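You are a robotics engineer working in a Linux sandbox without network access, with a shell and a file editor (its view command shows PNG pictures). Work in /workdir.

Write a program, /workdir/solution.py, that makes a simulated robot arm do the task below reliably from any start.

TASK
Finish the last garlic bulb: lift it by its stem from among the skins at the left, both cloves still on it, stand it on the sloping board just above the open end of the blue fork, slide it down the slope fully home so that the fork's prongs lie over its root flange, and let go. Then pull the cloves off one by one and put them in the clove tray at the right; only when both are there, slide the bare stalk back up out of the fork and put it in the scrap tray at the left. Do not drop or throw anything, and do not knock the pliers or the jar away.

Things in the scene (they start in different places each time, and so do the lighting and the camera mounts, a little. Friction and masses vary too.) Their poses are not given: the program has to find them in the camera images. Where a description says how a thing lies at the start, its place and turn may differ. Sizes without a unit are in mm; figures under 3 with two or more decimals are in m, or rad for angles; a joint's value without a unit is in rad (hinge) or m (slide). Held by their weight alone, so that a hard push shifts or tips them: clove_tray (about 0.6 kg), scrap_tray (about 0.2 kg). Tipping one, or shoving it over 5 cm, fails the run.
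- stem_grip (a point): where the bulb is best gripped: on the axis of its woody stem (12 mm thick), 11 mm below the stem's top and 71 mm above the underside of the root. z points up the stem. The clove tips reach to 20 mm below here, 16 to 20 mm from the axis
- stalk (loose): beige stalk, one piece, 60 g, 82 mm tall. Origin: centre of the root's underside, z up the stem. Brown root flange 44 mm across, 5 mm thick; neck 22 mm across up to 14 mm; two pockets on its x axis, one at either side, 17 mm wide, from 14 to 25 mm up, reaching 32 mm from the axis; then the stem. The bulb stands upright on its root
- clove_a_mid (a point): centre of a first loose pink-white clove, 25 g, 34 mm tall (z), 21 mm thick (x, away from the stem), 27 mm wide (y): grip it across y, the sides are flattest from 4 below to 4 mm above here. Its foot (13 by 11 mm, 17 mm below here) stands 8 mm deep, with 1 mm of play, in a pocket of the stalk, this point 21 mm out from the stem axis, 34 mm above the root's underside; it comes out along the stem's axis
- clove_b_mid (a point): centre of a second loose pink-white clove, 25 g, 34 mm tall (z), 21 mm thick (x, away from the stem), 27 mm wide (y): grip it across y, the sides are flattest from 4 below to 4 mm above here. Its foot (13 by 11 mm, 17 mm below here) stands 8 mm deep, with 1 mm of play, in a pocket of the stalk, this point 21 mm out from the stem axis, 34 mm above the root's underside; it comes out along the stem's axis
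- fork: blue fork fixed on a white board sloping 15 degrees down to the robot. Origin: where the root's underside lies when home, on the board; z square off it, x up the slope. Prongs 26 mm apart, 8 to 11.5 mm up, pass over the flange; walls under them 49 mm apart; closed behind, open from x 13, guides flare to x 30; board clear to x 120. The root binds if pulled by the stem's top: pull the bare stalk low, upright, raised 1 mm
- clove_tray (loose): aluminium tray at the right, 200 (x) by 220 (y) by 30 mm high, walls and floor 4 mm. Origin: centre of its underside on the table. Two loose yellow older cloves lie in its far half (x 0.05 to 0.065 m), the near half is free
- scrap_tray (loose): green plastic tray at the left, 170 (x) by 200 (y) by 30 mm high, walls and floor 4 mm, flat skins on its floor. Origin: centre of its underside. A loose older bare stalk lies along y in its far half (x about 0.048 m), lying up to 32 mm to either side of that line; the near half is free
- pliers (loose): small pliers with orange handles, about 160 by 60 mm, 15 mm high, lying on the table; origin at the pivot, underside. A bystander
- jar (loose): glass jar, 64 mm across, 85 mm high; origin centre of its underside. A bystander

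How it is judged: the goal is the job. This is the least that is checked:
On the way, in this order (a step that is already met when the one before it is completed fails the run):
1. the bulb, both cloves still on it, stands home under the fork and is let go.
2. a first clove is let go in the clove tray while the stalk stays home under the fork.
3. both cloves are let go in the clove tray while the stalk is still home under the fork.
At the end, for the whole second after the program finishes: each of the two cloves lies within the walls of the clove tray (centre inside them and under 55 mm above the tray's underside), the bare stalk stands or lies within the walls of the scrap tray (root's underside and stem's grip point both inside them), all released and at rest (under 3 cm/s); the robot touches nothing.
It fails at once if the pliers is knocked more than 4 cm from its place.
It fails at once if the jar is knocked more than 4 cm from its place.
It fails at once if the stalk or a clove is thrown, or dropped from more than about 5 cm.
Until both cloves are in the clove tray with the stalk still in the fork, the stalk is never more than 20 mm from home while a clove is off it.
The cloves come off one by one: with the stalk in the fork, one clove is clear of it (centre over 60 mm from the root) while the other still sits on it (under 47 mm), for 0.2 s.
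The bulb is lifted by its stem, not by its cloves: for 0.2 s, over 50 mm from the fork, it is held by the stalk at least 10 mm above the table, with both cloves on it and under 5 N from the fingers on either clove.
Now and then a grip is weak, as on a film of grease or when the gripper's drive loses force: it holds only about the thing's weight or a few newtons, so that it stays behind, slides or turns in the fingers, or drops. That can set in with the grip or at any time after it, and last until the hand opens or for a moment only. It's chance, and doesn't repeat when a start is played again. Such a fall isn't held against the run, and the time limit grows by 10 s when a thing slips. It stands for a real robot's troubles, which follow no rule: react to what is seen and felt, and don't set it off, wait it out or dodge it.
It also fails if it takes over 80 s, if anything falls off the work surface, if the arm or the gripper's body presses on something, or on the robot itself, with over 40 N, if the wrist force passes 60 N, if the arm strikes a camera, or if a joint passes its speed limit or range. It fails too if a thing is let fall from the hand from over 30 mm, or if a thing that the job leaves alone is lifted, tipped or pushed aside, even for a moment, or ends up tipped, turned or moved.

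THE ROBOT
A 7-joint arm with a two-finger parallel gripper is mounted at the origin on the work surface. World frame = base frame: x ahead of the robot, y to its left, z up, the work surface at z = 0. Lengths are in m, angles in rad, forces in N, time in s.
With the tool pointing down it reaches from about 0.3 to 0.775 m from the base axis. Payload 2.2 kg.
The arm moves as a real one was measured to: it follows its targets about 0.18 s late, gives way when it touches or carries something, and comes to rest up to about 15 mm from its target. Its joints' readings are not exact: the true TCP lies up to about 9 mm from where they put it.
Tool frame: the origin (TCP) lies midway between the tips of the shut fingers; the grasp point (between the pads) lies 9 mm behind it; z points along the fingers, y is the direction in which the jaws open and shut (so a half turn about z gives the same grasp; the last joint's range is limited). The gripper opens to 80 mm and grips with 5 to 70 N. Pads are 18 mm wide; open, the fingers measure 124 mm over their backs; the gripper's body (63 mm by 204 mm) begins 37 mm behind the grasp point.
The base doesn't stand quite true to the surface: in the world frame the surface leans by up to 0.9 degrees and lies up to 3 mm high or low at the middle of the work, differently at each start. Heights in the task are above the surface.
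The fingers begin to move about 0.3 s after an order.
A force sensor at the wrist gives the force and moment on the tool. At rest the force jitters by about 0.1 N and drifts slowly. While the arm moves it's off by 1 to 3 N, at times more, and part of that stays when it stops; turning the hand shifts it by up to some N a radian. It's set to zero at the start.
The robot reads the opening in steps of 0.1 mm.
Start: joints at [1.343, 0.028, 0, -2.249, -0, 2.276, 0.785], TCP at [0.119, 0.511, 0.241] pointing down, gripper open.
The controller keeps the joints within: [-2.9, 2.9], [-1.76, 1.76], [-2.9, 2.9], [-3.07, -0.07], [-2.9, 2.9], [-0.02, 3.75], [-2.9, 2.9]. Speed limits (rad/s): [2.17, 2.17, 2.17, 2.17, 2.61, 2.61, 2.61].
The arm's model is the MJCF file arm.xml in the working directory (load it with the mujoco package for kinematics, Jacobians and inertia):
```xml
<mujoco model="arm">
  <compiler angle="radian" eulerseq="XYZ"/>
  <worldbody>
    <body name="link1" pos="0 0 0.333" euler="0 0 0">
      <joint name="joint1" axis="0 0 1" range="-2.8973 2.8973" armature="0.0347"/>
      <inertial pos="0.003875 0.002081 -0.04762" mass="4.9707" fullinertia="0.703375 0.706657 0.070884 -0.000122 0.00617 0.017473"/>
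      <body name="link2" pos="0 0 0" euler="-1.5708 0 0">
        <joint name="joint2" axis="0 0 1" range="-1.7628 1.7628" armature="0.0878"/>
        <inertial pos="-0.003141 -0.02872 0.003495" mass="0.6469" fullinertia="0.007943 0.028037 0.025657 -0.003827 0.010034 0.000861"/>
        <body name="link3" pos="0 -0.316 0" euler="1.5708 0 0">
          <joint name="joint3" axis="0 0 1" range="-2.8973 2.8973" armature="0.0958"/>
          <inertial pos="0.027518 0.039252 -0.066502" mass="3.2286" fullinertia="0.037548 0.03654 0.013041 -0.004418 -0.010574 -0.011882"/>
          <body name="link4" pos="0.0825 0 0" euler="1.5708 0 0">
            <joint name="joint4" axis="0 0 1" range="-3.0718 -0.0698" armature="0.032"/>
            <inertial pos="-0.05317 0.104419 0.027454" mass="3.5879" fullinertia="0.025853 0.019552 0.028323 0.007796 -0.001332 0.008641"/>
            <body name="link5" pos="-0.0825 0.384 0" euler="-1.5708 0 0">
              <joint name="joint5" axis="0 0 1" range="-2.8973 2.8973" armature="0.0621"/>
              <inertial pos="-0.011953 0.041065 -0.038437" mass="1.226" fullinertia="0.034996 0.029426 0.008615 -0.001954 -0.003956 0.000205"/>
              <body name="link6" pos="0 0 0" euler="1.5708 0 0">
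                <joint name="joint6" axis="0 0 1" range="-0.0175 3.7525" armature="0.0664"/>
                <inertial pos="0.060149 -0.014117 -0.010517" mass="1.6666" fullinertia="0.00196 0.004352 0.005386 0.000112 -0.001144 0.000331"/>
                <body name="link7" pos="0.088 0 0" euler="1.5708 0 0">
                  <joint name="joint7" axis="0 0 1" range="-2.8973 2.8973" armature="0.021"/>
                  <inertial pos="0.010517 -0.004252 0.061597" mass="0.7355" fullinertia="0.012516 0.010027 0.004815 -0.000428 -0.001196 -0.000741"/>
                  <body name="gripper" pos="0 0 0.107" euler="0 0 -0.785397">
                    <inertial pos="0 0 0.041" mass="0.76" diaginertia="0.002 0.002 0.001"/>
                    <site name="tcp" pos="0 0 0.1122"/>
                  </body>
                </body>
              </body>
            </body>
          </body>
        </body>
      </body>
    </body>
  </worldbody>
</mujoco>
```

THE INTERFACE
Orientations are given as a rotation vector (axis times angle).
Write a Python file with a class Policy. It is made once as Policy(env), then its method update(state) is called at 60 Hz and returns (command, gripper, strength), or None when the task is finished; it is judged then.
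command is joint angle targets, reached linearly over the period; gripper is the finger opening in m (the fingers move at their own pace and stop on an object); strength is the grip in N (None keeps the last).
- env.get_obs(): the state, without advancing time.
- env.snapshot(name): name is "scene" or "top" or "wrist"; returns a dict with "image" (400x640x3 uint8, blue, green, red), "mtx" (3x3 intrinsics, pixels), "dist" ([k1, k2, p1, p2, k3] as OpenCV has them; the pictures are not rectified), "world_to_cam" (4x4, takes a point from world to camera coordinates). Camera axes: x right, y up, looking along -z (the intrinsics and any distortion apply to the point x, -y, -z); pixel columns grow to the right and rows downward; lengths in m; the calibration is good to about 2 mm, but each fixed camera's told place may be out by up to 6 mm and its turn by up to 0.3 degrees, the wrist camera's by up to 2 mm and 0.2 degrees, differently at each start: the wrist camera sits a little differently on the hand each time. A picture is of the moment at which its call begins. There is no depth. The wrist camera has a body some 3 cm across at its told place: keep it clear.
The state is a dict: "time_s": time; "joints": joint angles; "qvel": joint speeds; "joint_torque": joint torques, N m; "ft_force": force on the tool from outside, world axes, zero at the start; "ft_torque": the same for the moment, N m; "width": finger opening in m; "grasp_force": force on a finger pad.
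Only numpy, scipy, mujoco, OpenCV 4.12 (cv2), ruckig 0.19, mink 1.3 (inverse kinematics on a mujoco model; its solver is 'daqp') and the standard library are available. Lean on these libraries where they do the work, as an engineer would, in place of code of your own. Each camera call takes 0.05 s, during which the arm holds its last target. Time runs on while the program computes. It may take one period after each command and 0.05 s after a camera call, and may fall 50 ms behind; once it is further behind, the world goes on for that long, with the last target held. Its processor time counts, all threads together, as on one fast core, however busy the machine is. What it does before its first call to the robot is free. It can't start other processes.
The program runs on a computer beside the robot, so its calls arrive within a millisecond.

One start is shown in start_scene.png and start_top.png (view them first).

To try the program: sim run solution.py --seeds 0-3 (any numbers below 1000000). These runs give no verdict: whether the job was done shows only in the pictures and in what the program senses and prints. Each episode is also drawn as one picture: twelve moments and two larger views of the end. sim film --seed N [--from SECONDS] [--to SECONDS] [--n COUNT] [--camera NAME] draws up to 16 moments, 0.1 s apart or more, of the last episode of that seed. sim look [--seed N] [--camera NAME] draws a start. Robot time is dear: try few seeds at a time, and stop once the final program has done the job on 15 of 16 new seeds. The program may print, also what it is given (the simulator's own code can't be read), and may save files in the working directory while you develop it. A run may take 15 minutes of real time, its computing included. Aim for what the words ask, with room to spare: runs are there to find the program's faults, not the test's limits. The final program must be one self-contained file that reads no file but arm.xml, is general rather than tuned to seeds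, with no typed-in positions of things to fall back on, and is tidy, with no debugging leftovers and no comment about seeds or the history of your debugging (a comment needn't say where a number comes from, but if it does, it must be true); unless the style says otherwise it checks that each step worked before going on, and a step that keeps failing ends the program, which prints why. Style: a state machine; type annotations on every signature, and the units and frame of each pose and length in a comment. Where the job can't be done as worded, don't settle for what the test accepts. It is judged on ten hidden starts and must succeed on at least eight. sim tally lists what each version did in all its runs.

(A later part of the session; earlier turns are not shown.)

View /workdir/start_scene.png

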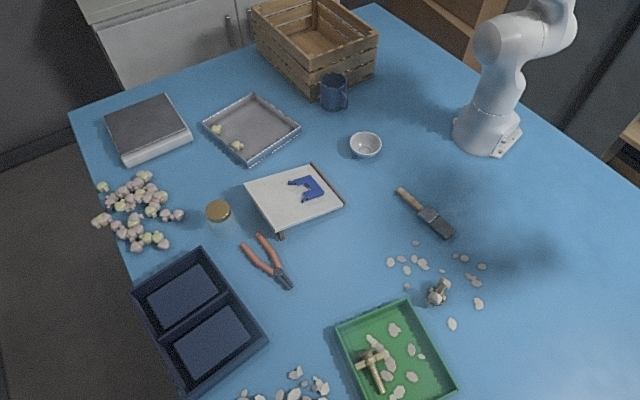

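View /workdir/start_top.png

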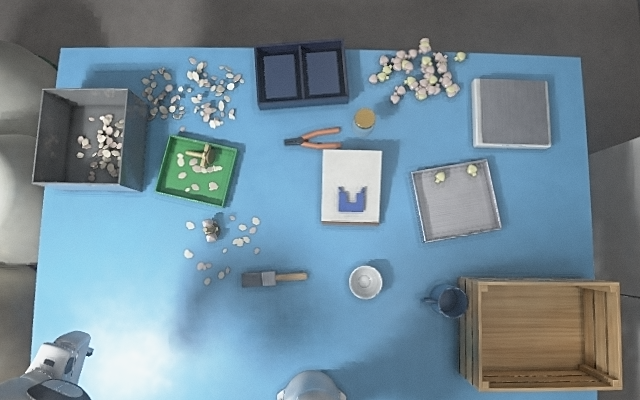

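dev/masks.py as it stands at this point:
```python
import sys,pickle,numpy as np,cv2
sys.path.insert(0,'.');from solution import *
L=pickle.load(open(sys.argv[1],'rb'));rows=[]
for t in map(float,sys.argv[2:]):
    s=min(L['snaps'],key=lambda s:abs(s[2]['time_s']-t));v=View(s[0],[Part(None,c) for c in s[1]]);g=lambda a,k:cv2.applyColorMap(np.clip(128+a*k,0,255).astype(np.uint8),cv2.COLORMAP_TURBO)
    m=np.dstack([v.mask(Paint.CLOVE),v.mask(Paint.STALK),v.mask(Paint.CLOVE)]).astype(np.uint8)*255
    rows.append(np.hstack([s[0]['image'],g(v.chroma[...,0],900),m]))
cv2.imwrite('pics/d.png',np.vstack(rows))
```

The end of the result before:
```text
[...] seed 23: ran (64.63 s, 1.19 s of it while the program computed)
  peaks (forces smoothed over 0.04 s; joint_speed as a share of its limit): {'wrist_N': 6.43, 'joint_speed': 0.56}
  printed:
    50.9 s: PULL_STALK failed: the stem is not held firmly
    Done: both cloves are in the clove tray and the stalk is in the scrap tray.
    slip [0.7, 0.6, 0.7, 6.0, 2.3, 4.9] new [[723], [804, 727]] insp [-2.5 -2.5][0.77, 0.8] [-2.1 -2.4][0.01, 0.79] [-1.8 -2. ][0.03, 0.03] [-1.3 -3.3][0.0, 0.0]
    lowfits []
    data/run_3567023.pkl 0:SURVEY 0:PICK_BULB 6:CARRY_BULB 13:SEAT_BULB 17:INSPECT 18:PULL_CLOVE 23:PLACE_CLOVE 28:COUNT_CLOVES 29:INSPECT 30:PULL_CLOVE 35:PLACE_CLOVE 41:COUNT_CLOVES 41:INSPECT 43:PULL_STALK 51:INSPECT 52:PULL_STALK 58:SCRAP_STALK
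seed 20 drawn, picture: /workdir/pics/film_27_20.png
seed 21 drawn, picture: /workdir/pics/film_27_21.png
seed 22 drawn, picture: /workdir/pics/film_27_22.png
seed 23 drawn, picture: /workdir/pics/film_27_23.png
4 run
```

```bash
cd /workdir && cat dev/p4_task.py
```

```bash
cd /workdir && cat dev/p1_head.py dev/p2_vision.py
```

```bash
cd /workdir && cat dev/p3_arm.py dev/wrap.py dev/masks.py dev/show.py; python dev/masks.py data/run_3494256.pkl 29.5
```

```text
# ---------------------------------------------------------------- task

class Step(Enum):
    """The states; each but the last two is carried out by the Policy method of the same name."""
    SURVEY = auto()
    PICK_BULB = auto()
    CARRY_BULB = auto()
    SEAT_BULB = auto()
    INSPECT = auto()
    PULL_CLOVE = auto()
    PLACE_CLOVE = auto()
    COUNT_CLOVES = auto()
    PULL_STALK = auto()
    SCRAP_STALK = auto()
    FETCH_CLOVE = auto()  # after a fall
    FIND_STALK = auto()  # after a fall
    FETCH_STALK = auto()  # after a fall
    DONE = auto()
    GIVE_UP = auto()


class Failed(Exception):
    """A step did not work; `remedy` is the step to go on with."""

    def __init__(self, reason: str, remedy: Step) -> None:
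        super().__init__(reason)
        self.remedy = remedy


OPEN = 45 * MM  # m, finger opening around a stem or a clove
STEM_GRIP = 69 * MM  # m above the root's underside
LOW_GRIP = 51 * MM  # m above the root's underside, about as low as the palm allows
LOOK_HEIGHT = 110 * MM  # m above the root's underside: the fingertips clear the stem
CRUISE = 0.14  # m above the table: the empty fingers clear everything on the way
ENTRY = 58 * MM  # m along the fork's x, where the flange is clear of the guides
HOME = 3.5 * MM  # m along the fork's x, the most that still counts as home
CLOVE_TILT = np.radians(32)  # rad, leans the palm away from the stem
STEM_FORCE, CLOVE_FORCE = 45.0, 20.0  # N
TOUCH = 2.5  # N
SLIPPED = 6 * MM  # m, a shift of the root in the hand that is beyond the error of measuring it
REACH = 0.775  # m from the base axis
SEARCH_HEIGHTS = (0.22, 0.34)  # m above the table, of the hand when it looks for a fallen thing
GOOD_FIT = 0.4  # share of an outline that must be seen
GOOD_MATCH = 0.55  # correlation that a template must reach


class Policy:
    """The state machine: each step is a motion that returns the next step or raises Failed."""

    ATTEMPTS = 4  # failures of one step that end the program

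    def __init__(self, env: Any) -> None:
        model = mujoco.MjModel.from_xml_path("arm.xml")
        self.env = env
        self.arm = Arm(model, env.get_obs())
        # What is known of the scene, in the world frame; SURVEY fills it in.
        self.fork = self.stalk = np.eye(4)
        self.clove_tray = Tray(Paint.METAL, 100, 110, np.eye(4))
        self.scrap_tray = Tray(Paint.GREEN, 85, 100, np.eye(4))
        self.table = 0.0  # m, z of the surface as the arm sees it
        self.clutter = np.zeros((0, 3))  # m, world points of skins and other things that might pass for a clove
        self.cloves = [-1, 1]  # sides of the stalk that still carry a clove
        self.seated = False  # whether the whole bulb has been seen home
        self.delivered: list[Array] = []  # m, world, the cloves seen in the clove tray
        # What is known of the grip.
        self.held = np.eye(4)  # the stalk in the hand's frame
        self.stance = np.eye(4)  # the hand in the frame of a surface on which the held thing would rest
        self.camera_error = 0.0  # m along the hand's y, by which the wrist camera misplaces things
        self.program = self.run()

    def update(self, state: dict[str, Any]) -> tuple[Array, float, float] | None:
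        """One control period: joint targets (rad), finger opening (m) and grip (N), or None at the end."""
        self.arm.sense(state)
        try:
            next(self.program)
        except StopIteration:
            return None
        return self.arm.command(), self.arm.opening, self.arm.strength

    def run(self) -> Motion:
        """Go from step to step until the job is done or cannot be."""
        step = Step.SURVEY
        failures: Counter[Step] = Counter()
        while step is not Step.DONE:
            try:
                step = yield from getattr(self, step.name.lower())()
            except (Failed, Blocked) as failure:
                print(f"{self.arm.state['time_s']:.1f} s: {step.name} failed: {failure}")
                failures[step] += 1
                remedy = failure.remedy if isinstance(failure, Failed) else step
                if remedy is Step.GIVE_UP or failures[step] >= self.ATTEMPTS:
                    print(f"Giving up in {step.name}: {failure}")
                    return
                step = remedy
        print("Done: both cloves are in the clove tray and the stalk is in the scrap tray.")

    # ------------------------------------------------------------ seeing

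    def look(self) -> View:
        """A wrist picture, corrected for what is known of the camera's seat on the hand."""
        snapshot, hand = dict(self.env.snapshot("wrist")), self.arm.hand
        snapshot["world_to_cam"] = snapshot["world_to_cam"] @ shift(*(self.camera_error * hand[:3, 1]))
        return View(snapshot, placed(hand, finger_shape(self.arm.width)))

    def look_down_on(self, point: Array, height: float) -> Motion:
        """Take and return a wrist picture centred near a world point (m), the hand `height` m above the table."""
        x, y = point[:2] * min(1.0, (REACH - 0.35 * height) / np.linalg.norm(point[:2]))
        yield from self.travel(shift(x, y - 25 * MM, self.table + height) @ ACROSS @ DOWN)
        yield from self.arm.settle(4 * MM)
        return self.look()

    def sight_tray(self, view: View, tray: Tray) -> bool:
        """Correct the tray's pose from a wrist picture; returns whether its rim was seen."""
        doubt = (8 * MM, 8 * MM, 4 * MM, FIXED, FIXED, 0.02)
        pose, fit = refine(view, tray.rim(), tray.pose, Paint.TABLE, doubt, spans=(24, 12, 6, 3))
        if fit > GOOD_FIT:
            tray.pose = pose
        return fit > GOOD_FIT

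    def seated_cloves(self, view: View) -> list[int]:
        """The sides of the stalk at which the picture shows a clove."""
        pink = view.mask(Paint.CLOVE)
        bodies = {side: view.draw(placed(self.stalk, bulb_shape([side]))) == len(STALK) for side in (-1, 1)}
        return [side for side, body in bodies.items() if np.sum(pink & body) > 0.35 * np.sum(body)]

    def on_board(self, point: Array) -> bool:
        """Whether a world point (m) lies over the board."""
        local = apply(np.linalg.inv(self.fork), point)
        return bool(np.all((BOARD.corners.min(0) < local)[:2] & (local < BOARD.corners.max(0))[:2]))

    def in_fork(self) -> bool:
        """Whether the stalk stands where it can only leave by sliding up the slope."""
        x, y, _ = relative(self.fork, self.stalk)[:3, 3]
        return -10 * MM < x < ENTRY - 6 * MM and abs(y) < 15 * MM and lean(relative(self.fork, self.stalk)) < 0.3

    def surface_under(self, view: View, pixel: Array) -> Pose:
        """A frame on the board, a tray's floor or the table, under a low thing seen at the pixel."""
        point = view.on_plane(pixel, self.fork @ shift(z=12 * MM))
        if self.on_board(point):
            return self.fork @ shift(*apply(np.linalg.inv(self.fork), point)[:2])
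        point = view.on_plane(pixel, shift(z=self.table + 12 * MM))
        floors = [tray.spot(0)[2, 3] for tray in (self.clove_tray, self.scrap_tray) if tray.holds(point)]
        return shift(point[0], point[1], floors[0] if floors else self.table)

    def patches(self, view: View, mask: Array) -> list[tuple[Pose, float]]:
        """The surface under, and the area (m^2) of, each sizeable patch of the mask that is within reach;
        those nearest to where the fingers last held something come first."""
        found = [(self.surface_under(view, centre), area)
                 for centre, area in view.blobs(mask, self.table + 20 * MM) if 250 < area / MM ** 2 < 5000]
        found = [(place, area) for place, area in found if np.linalg.norm(place[:2, 3]) < REACH]
        return sorted(found, key=lambda patch: np.linalg.norm(patch[0][:2, 3] - self.arm.held_at[:2]))

    def loose_cloves(self, view: View) -> list[tuple[Pose, float]]:
        """The `patches` of clove colour that are off the stalk and were not there from the start."""
        known = view.draw(placed(self.stalk, bulb_shape(self.cloves)) + placed(self.fork, [BOARD_LIP])) >= 0
        pink = view.mask(Paint.CLOVE) & (cv2.dilate(known.astype(np.uint8), np.ones((7, 7), np.uint8)) == 0)
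        return [(place, area) for place, area in self.patches(view, pink)
                if np.all(np.linalg.norm(self.clutter[:, :2] - place[:2, 3], axis=1) > 12 * MM)]

    def slip(self, view: View, ground: Paint) -> float:
        """Measure how far (m) the held stalk's root is from where it should be, and allow for a clear
        slip from now on; zero if the picture does not tell."""
        hand = self.arm.hand
        shapes = [placed(self.held, shape) for shape in bulb_shapes(self.cloves, hand @ self.held)]
        guesses = [hand @ shift(z=slide) for slide in (0, 8 * MM, 16 * MM)]
        # Between the pads it can slide along the fingers and swing about the jaws' axis, but little else.
        moved, fit = best_fit(view, shapes, guesses, ground, (0.3 * MM, 1 * MM, 5 * MM, 0.003, 0.03, 0.01))
        if fit < GOOD_FIT:
            return 0.0
        held = relative(hand, moved) @ self.held
        # The jaws centre the stem, so what is seen of a shift along them is the camera's error.
        self.camera_error = float(np.clip(self.camera_error + held[1, 3] - self.held[1, 3], -3 * MM, 3 * MM))
        held[1, 3] = self.held[1, 3]
        distance = float(np.linalg.norm(held[:3, 3] - self.held[:3, 3]))
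        if distance > SLIPPED:
            self.held = held
        return distance

    # ------------------------------------------------------------ handling

    def travel(self, goal: Pose, pace: Pace = FREE, height: float = CRUISE,
               until: Callable[[], bool] | None = None) -> Motion:
        """Go to a hand pose; if it is far, at least `height` m above the table. Returns whether it got there."""
        start, level = self.arm.goal, self.table + height
        route = [goal]
        if np.linalg.norm(goal[:2, 3] - start[:2, 3]) > 90 * MM:
            raised = [shift(z=level - end[2, 3]) @ end for end in (start, goal) if end[2, 3] < level - 15 * MM]
            route = raised + route
        for pose in route:
            if not (yield from self.arm.move(pose, pace, until)):
                return False
        return True

    def hand_for(self, stalk: Pose) -> Pose:
        """The hand's pose that puts the held stalk at the given pose."""
        return stalk @ np.linalg.inv(self.held)

    def grip_stem(self, height: float, remedy: Step) -> Motion:
        """From above the standing stalk, grip its stem `height` m above the root's underside."""
        arm = self.arm
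        yield from arm.release(OPEN)
        above = self.stalk @ shift(z=LOOK_HEIGHT - 10 * MM) @ DOWN
        if np.linalg.norm(above[:3, 3] - arm.goal[:3, 3]) > 20 * MM:
            yield from arm.move(above)
        yield from arm.move(self.stalk @ shift(z=height) @ DOWN, CLOSE)
        yield from arm.settle()
        yield from arm.grip(STEM_FORCE)
        self.held = relative(arm.hand, self.stalk)
        self.held[1, 3] = 0  # the jaws centre the stem
        self.stance = np.linalg.inv(self.held)
        if abs(arm.width - STEM_WIDTH) > 3 * MM or arm.weak():
            yield from self.let_go()
            raise Failed("no firm grip on the stem", remedy)

    def lift_stalk(self, remedy: Step) -> Motion:
        """Lift the gripped stalk a little and check that it came along; if not, put it back."""
        arm, normal = self.arm, self.stalk[:3, 2]
        yield from arm.move(shift(*(15 * MM * normal)) @ arm.goal, CLOSE)
        yield from arm.settle(3 * MM)
        ground = Paint.BOARD if self.on_board(self.stalk[:3, 3]) else Paint.TABLE
        if arm.empty() or arm.weak() or self.slip(self.look(), ground) > SLIPPED:
            if not arm.empty():
                yield from arm.feel(-normal, 15 * MM, 30 * MM, TOUCH)
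            yield from self.let_go()
            raise Failed("the stem is not held firmly", remedy)

    def sight_stalk(self) -> Motion:
        """Go above the standing stalk and measure its pose from two heights."""
        arm, shape = self.arm, bulb_shape(self.cloves)
        on_table = not self.on_board(self.stalk[:3, 3])
        ground = Paint.TABLE if on_table else Paint.BOARD
        arm.opening = OPEN
        self.stalk = handy(self.stalk)
        yield from self.travel(self.stalk @ shift(z=CRUISE) @ DOWN)
        yield from arm.settle(3 * MM)
        view = self.look()
        stalk, _ = search(view, shape, spun(self.stalk, 1.0, 5), ground, 30 * MM)
        stalk, fit = refine(view, shape, stalk, ground, (5 * MM, 5 * MM, 6 * MM, FIXED, FIXED, 0.2))
        if fit > GOOD_FIT:
            yield from arm.move(stalk @ shift(z=LOOK_HEIGHT) @ DOWN, CLOSE)
            yield from arm.settle(2 * MM)
            view = self.look()
            stalk, fit = refine(view, shape, stalk, ground, (3 * MM, 3 * MM, 6 * MM, 0.003, 0.003, 0.1))
        if fit <= GOOD_FIT:
            raise Failed("the stalk does not stand where it was expected", Step.FIND_STALK)
        self.stalk = stalk
        if on_table and self.cloves:
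            self.table = float(stalk[2, 3])

    def pick_lying(self, place: Pose, yaws: Sequence[float], widths: tuple[float, float], strength: float,
                   remedy: Step) -> Motion:
        """Pick up a thing that lies along the x of the surface frame `place`, turning the hand by one of the
        yaws and leaning it so as to keep clear of what is around; `widths` (m) bounds a sound grip."""
        arm = self.arm
        fixture = FORK + [BOARD_LIP] + ([] if self.on_board(place[:3, 3]) else [BOARD])
        around = [apply(self.fork, cloud(fixture))]
        around += [apply(tray.pose, cloud(tray.walls())) for tray in (self.clove_tray, self.scrap_tray)]
        if self.in_fork():
            around.append(apply(self.stalk, cloud(bulb_shape(self.cloves))))
        frame, self.stance, room = plan_grasp(place, yaws, OPEN, np.vstack(around))
        if room < -3 * MM:
            raise Failed("it lies where the fingers cannot get at it", Step.GIVE_UP)

        normal = frame[:3, 2]
        yield from arm.move(frame @ shift(z=85 * MM) @ self.stance)
        yield from arm.move(frame @ shift(z=25 * MM) @ self.stance, LADEN)
        yield from arm.settle(2 * MM)
        if (yield from arm.feel(-normal, 31 * MM, 25 * MM, TOUCH)):
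            yield from arm.nudge(2 * MM * normal, 0.2)
        yield from arm.grip(strength)
        self.held = relative(arm.hand, self.stalk)
        sound = widths[0] < arm.width < widths[1] and not arm.weak()
        if not sound or (yield from arm.feel(normal, 12 * MM, 30 * MM, TOUCH)):
            yield from self.let_go()
            raise Failed("something heavy came with it" if sound else "no firm grip on it", remedy)

    def set_down(self, spot: Pose) -> Motion:
        """From above, lower the held thing until it rests on the surface frame `spot`."""
        arm = self.arm
        if (yield from arm.move(spot @ shift(z=13 * MM) @ self.stance, LADEN, arm.empty)):
< truncated lines 281-303 >
...iddle)
        self.clove_tray.pose, clove_tray_fit = find_tray(top, self.clove_tray, middle @ shift(y=-0.32))
        self.scrap_tray.pose, scrap_tray_fit = find_tray(top, self.scrap_tray, middle @ shift(y=0.32))
        self.stalk, bulb_fit = find_bulb(top, scene, middle @ shift(-0.09, 0.27))
        fits = {"fork": fork_fit, "clove tray": clove_tray_fit, "scrap tray": scrap_tray_fit, "bulb": bulb_fit}
        missing = [name for name, fit in fits.items() if fit < GOOD_FIT]
        if missing:
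            raise Failed(f"not found: {', '.join(missing)}", Step.SURVEY)
        plain = placed(self.fork, [BOARD]) + placed(self.clove_tray.pose, self.clove_tray.rim())
        elsewhere = cv2.erode((top.draw(plain) < 0).astype(np.uint8), np.ones((11, 11), np.uint8)) > 0
        points = top.on_plane(np.argwhere(elsewhere & (top.chroma[..., 0] > -0.1))[:, ::-1], shift(z=5 * MM))
        self.clutter = points[np.linalg.norm(points - self.stalk[:3, 3], axis=1) > 40 * MM]
        self.arm.held_at = self.stalk[:3, 3]
        return Step.PICK_BULB

    def pick_bulb(self) -> Motion:
        """Lift the standing bulb by its stem."""
        yield from self.sight_stalk()
        yield from self.grip_stem(STEM_GRIP, Step.PICK_BULB)
        yield from self.lift_stalk(Step.PICK_BULB)
        return Step.CARRY_BULB

    def carry_bulb(self) -> Motion:
        """Bring the bulb just above the board at the fork's open end, measuring the fork on the way down."""
        arm, bulb = self.arm, bulb_shape(self.cloves)
        above = self.hand_for(self.fork @ shift(ENTRY, 0, 35 * MM) @ ACROSS)
        for pose in (shift(z=max(above[2, 3] - arm.goal[2, 3], 0)) @ arm.goal, above):
            if not (yield from arm.move(pose, GENTLE, arm.empty)):
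                raise self.lost("bulb", Step.FIND_STALK)
        yield from arm.settle(3 * MM)
        view = self.look()
        self.slip(view, Paint.BOARD)
        fork, _ = search(view, FORK, [self.fork], Paint.BOARD, 30 * MM)
        doubt = (8 * MM, 8 * MM, 12 * MM, 0.003, 0.003, 0.1)
        fork, fit = refine(view, FORK, fork, Paint.BOARD, doubt, placed(arm.hand @ self.held, bulb), (12, 8, 5, 3))
        if fit > GOOD_FIT:
            yield from arm.move(self.hand_for(fork @ shift(ENTRY, 0, 10 * MM) @ ACROSS), CLOSE)
            yield from arm.settle(2 * MM)
            view = self.look()
            doubt = (3 * MM, 3 * MM, 3 * MM, 0.003, 0.003, 0.05)
            fork, fit = refine(view, FORK, fork, Paint.BOARD, doubt, placed(arm.hand @ self.held, bulb))
        if arm.empty():
            raise self.lost("bulb", Step.FIND_STALK)
        if fit <= GOOD_FIT:
            raise Failed("the fork is not seen from the hand", Step.CARRY_BULB)
        self.fork = fork
        self.slip(view, Paint.BOARD)
        yield from arm.move(self.hand_for(fork @ shift(ENTRY, 0, 7 * MM) @ ACROSS), CLOSE)
        return Step.SEAT_BULB

    def seat_bulb(self) -> Motion:
        """Stand the bulb on the board, slide it down the slope until it stops, and let go."""
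        arm = self.arm
        uphill, normal = self.fork[:3, 0], self.fork[:3, 2]
        if arm.opening > 0:  # it was let go short of home
            yield from self.grip_stem(STEM_GRIP, Step.INSPECT)
            x = relative(self.fork, self.stalk)[0, 3] + 4 * MM
            yield from arm.move(self.hand_for(self.fork @ shift(x, 0, 1.5 * MM) @ ACROSS), CLOSE)
        yield from arm.settle()
        standing = yield from arm.feel(-normal, 15 * MM, 15 * MM, TOUCH)
        if arm.empty():
            raise self.lost("bulb", Step.FIND_STALK)
        if standing:
            yield from arm.nudge(0.3 * MM * normal, 0.2)
            x = relative(self.fork, arm.hand @ self.held)[0, 3]
            yield from arm.feel(-uphill, x + 7 * MM, 32 * MM, 4.0)
        x, y, _ = relative(self.fork, arm.hand @ self.held)[:3, 3]
        self.stalk = self.fork @ shift(max(x, 0), y) @ ACROSS
        yield from self.let_go()
        if not standing:
            raise Failed("the root did not meet the board", Step.INSPECT)
        return Step.INSPECT

    def inspect(self) -> Motion:
        """Look at the stalk on the board: is it home, and which cloves does it carry?"""
        arm = self.arm
        arm.opening = OPEN
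        upright = shift(*apply(self.stalk, LOOK_HEIGHT * UP)) @ turn(z=heading(self.fork)) @ ACROSS
        yield from self.travel(upright @ shift(-35 * MM) @ DOWN)
        yield from arm.settle(2 * MM)
        view, shape = self.look(), bulb_shape(self.cloves)
        stalk, _ = search(view, shape, spun(self.stalk, 1.25, 5), Paint.BOARD, 60 * MM)
        doubt = (3 * MM, 3 * MM, FIXED, FIXED, FIXED, 0.1)
        stalk, fit = best_fit(view, bulb_shapes(self.cloves, stalk), [stalk], Paint.BOARD, doubt)
        if fit <= GOOD_FIT:
            raise Failed("the stalk does not stand where it was left", Step.FIND_STALK)
        self.stalk = stalk
        doubt = (3 * MM, 3 * MM, FIXED, FIXED, FIXED, 0.02)
        fork, fit = refine(view, FORK, self.fork, Paint.BOARD, doubt, placed(stalk, shape))
        short = relative(fork if fit > GOOD_FIT else self.fork, stalk)[0, 3]

        self.cloves = self.seated_cloves(view)
        if not self.cloves and len(self.delivered) == 2:
            return Step.PULL_STALK
        if not self.seated and len(self.cloves) < 2:
            raise Failed("a clove came off before the bulb was home", Step.GIVE_UP)
        if not self.in_fork():
            raise Failed("the bulb is not in the fork", Step.PICK_BULB)
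        if short > HOME:
            raise Failed(f"the root is {short / MM:.0f} mm short of home", Step.SEAT_BULB)
        self.seated = True
        return Step.FETCH_CLOVE if len(self.cloves) + len(self.delivered) < 2 else Step.PULL_CLOVE

    def pull_clove(self) -> Motion:
        """Grip the next clove across its flat sides and draw it out along the stem."""
        arm, side = self.arm, self.cloves[0]

        def hand_at(out: float, up: float) -> Pose:  # m from the stem's axis and above the root
            return self.stalk @ shift(side * out, 0, up) @ turn(y=side * CLOVE_TILT) @ DOWN

        yield from arm.move(hand_at(22 * MM, 80 * MM))
        yield from arm.move(hand_at(22 * MM, 35 * MM), CLOSE)
        yield from arm.settle()
        yield from arm.grip(CLOVE_FORCE)
        self.stance = shift(z=20 * MM) @ DOWN
        firm = abs(arm.width - CLOVE_WIDTH) < 5 * MM and not arm.weak()
        if not firm or (yield from arm.feel(self.stalk[:3, 2], 14 * MM, 30 * MM, 12.0)):
            yield from self.let_go()
            raise Failed("the clove is stuck" if firm else "no firm grip on the clove", Step.INSPECT)
        yield from arm.move(hand_at(27 * MM, 115 * MM), LADEN)
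        if arm.empty():
            raise self.lost("clove", Step.INSPECT)
        self.cloves.remove(side)
        return Step.PLACE_CLOVE

    def place_clove(self) -> Motion:
        """Set the held clove down in the clove tray's near half, away from one that is there."""
        arm, tray = self.arm, self.clove_tray
        taken = sum(apply(np.linalg.inv(tray.pose), clove)[1] for clove in self.delivered)  # m, tray's y
        y = -30 * MM if taken > 0 else 30 * MM
        above = tray.spot(y) @ shift(z=0.12) @ ACROSS @ self.stance
        if not (yield from self.travel(above, LADEN, until=arm.empty)) or arm.empty():
            raise self.lost("clove", Step.FETCH_CLOVE)
        yield from arm.settle(4 * MM, 0.3)
        self.sight_tray(self.look(), tray)
        yield from self.set_down(tray.spot(y) @ ACROSS)
        yield from arm.release(OPEN)
        yield from arm.move(tray.spot(y) @ shift(z=0.1) @ ACROSS @ self.stance)
        return Step.COUNT_CLOVES

    def count_cloves(self) -> Motion:
        """Check that the clove tray holds every clove that is off the stalk."""
        view = yield from self.look_down_on(self.clove_tray.pose[:3, 3] - (0.02, 0, 0), 0.16)
        if not self.sight_tray(view, self.clove_tray):
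            raise Failed("the clove tray is not where it was", Step.COUNT_CLOVES)
        self.delivered = []
        for place, area in self.loose_cloves(view):
            if self.clove_tray.holds(place[:3, 3]):
                self.delivered += [place[:3, 3]] * (2 if area > 1050 * MM ** 2 else 1)
        self.delivered = self.delivered[:2 - len(self.cloves)]
        if len(self.delivered) + len(self.cloves) < 2:
            raise Failed("a clove is missing from the tray", Step.FETCH_CLOVE)
        return Step.INSPECT

    def pull_stalk(self) -> Motion:
        """Grip the bare stalk low, raise it 1 mm, slide it up out of the fork and lift it."""
        arm = self.arm
        uphill, normal = self.fork[:3, 0], self.fork[:3, 2]
        yield from self.grip_stem(LOW_GRIP, Step.INSPECT)
        yield from arm.nudge(1 * MM * (normal + uphill), 0.3)
        stuck = yield from arm.feel(uphill, ENTRY - relative(self.fork, self.stalk)[0, 3], 40 * MM, 8.0)
        x, y, _ = relative(self.fork, arm.hand @ self.held)[:3, 3]
        self.stalk = self.fork @ shift(x, y) @ turn(z=heading(relative(self.fork, self.stalk)))
        if stuck or arm.weak():
            yield from self.let_go()
            raise Failed("the root binds in the fork" if stuck else "the stem is not held firmly", Step.INSPECT)
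        yield from self.lift_stalk(Step.INSPECT)
        yield from arm.move(shift(*(17 * MM * normal)) @ arm.goal, LADEN)
        return Step.SCRAP_STALK

    def scrap_stalk(self) -> Motion:
        """Set the held stalk down in the scrap tray's near half and check that it is there."""
        arm, tray = self.arm, self.scrap_tray
        above = tray.spot(0) @ shift(z=75 * MM) @ ACROSS @ self.stance
        if not (yield from self.travel(above, LADEN, above[2, 3] - self.table, arm.empty)) or arm.empty():
            raise self.lost("stalk", Step.FIND_STALK)
        yield from arm.settle(4 * MM, 0.3)
        view, before = self.look(), (arm.hand @ self.held)[2, 3]
        self.sight_tray(view, tray)
        self.slip(view, Paint.BOARD)
        self.stance = shift(z=max(before - (arm.hand @ self.held)[2, 3], 0)) @ self.stance
        yield from self.set_down(tray.spot(0) @ ACROSS)
        self.stalk = arm.hand @ self.held
        yield from self.let_go()
        yield from arm.settle(4 * MM)
        stalk, fit = refine(self.look(), STALK, self.stalk, Paint.GREEN, (4 * MM, 4 * MM, 5 * MM, 0.03, 0.03, 0.1))
        if fit <= GOOD_FIT or not self.scrapped(stalk):
            raise Failed("the stalk is not seen where it was set down", Step.FIND_STALK)
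        return Step.DONE

    def scrapped(self, stalk: Pose) -> bool:
        """Whether a stalk at this pose has its root and its stem inside the scrap tray."""
        return self.scrap_tray.holds(apply(stalk, np.array([[0, 0, 0], [0, 0, 82 * MM]])))

    def fetch_clove(self) -> Motion:
        """Find a fallen clove near where it was last held and pick it up."""
        arm = self.arm

        def nearest(view: View, point: Array) -> Pose | None:  # point: m, world
            self.sight_tray(view, self.clove_tray)
            strays = [place for place, _ in self.loose_cloves(view) if not self.clove_tray.holds(place[:3, 3])]
            return min(strays, key=lambda place: np.linalg.norm(place[:2, 3] - point[:2]), default=None)

        for height in SEARCH_HEIGHTS:
            place = nearest((yield from self.look_down_on(arm.held_at, height)), arm.held_at)
            if place is not None:
                break
        else:
            raise Failed("no stray clove is seen outside the tray", Step.COUNT_CLOVES)
        view = yield from self.look_down_on(place[:3, 3] - (0, 30 * MM, 0), CRUISE)
        closer = nearest(view, place[:3, 3])
        guesses = spun(place if closer is None else closer, 2 * np.pi, 18)
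        place, _ = max((search(view, placed(rest, CLOVE), guesses, Paint.BOARD, 10 * MM, 5 * MM)
                        for rest in LYING_CLOVES), key=lambda match: match[1])
        yaws = (0, -0.4, 0.4, -0.8, 0.8, -1.2, 1.2, np.pi / 2)
        yield from self.pick_lying(place, yaws, (15 * MM, 37 * MM), CLOVE_FORCE, Step.FETCH_CLOVE)
        yield from arm.move(shift(z=self.table + CRUISE + 10 * MM - arm.goal[2, 3]) @ arm.goal, LADEN)
        if arm.empty():
            raise self.lost("clove", Step.FETCH_CLOVE)
        return Step.PLACE_CLOVE

    def find_stalk(self) -> Motion:
        """Find the stalk near where it was last held, standing or lying, and decide how to go on."""
        shape, tray = bulb_shape(self.cloves), self.scrap_tray
        self.arm.opening = OPEN
        for height in SEARCH_HEIGHTS:
            view = yield from self.look_down_on(self.arm.held_at, height)
            self.sight_tray(view, tray)
            matches = []
            for place, _ in self.patches(view, view.mask(Paint.STALK))[:3]:
                for rest, span, count in ((np.eye(4), np.pi, 10), (LYING_STALK, 2 * np.pi, 24)):
                    found, score = search(view, placed(rest, shape), spun(place, span, count), Paint.BOARD, 35 * MM)
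                    _, fit = refine(view, shape, found @ rest, Paint.BOARD, (*[4 * MM] * 3, 0.1, 0.1, 0.1))
                    older = tray.holds(found[:3, 3]) and relative(tray.pose, found)[0, 3] > 20 * MM
                    if fit > GOOD_FIT and score > GOOD_MATCH and not older:
                        matches.append((score + fit, found, rest))
            if matches:
                break
        else:
            raise Failed("the stalk is not seen", Step.FIND_STALK)
        _, found, rest = max(matches, key=lambda match: match[0])
        standing = rest is not LYING_STALK
        self.stalk = handy(found) if standing else found @ rest
        if self.in_fork():
            return Step.INSPECT
        if len(self.delivered) == 2:
            return Step.DONE if self.scrapped(self.stalk) else Step.FETCH_STALK
        if not standing:
            raise Failed("the bulb has toppled and cannot be stood up", Step.GIVE_UP)
        return Step.PICK_BULB

    def fetch_stalk(self) -> Motion:
        """Pick up the bare stalk from where it fell."""
        arm = self.arm
        if lean(self.stalk) < np.pi / 4:
            yield from self.sight_stalk()
            yield from self.grip_stem(LOW_GRIP, Step.FETCH_STALK)
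            yield from self.lift_stalk(Step.FETCH_STALK)
        else:
            place, lying = self.stalk @ np.linalg.inv(LYING_STALK), placed(LYING_STALK, STALK)
            view = yield from self.look_down_on(place[:3, 3], CRUISE)
            place, _ = search(view, lying, spun(place, 0.5, 5), Paint.BOARD, 10 * MM)
            place, _ = refine(view, lying, place, Paint.BOARD, (3 * MM, 3 * MM, 1 * MM, FIXED, FIXED, 0.1))
            self.stalk = place @ LYING_STALK
            yield from self.pick_lying(place, (0,), (9 * MM, 16 * MM), STEM_FORCE, Step.FIND_STALK)
        yield from arm.move(shift(z=50 * MM) @ arm.goal, LADEN)
        return Step.SCRAP_STALK
```

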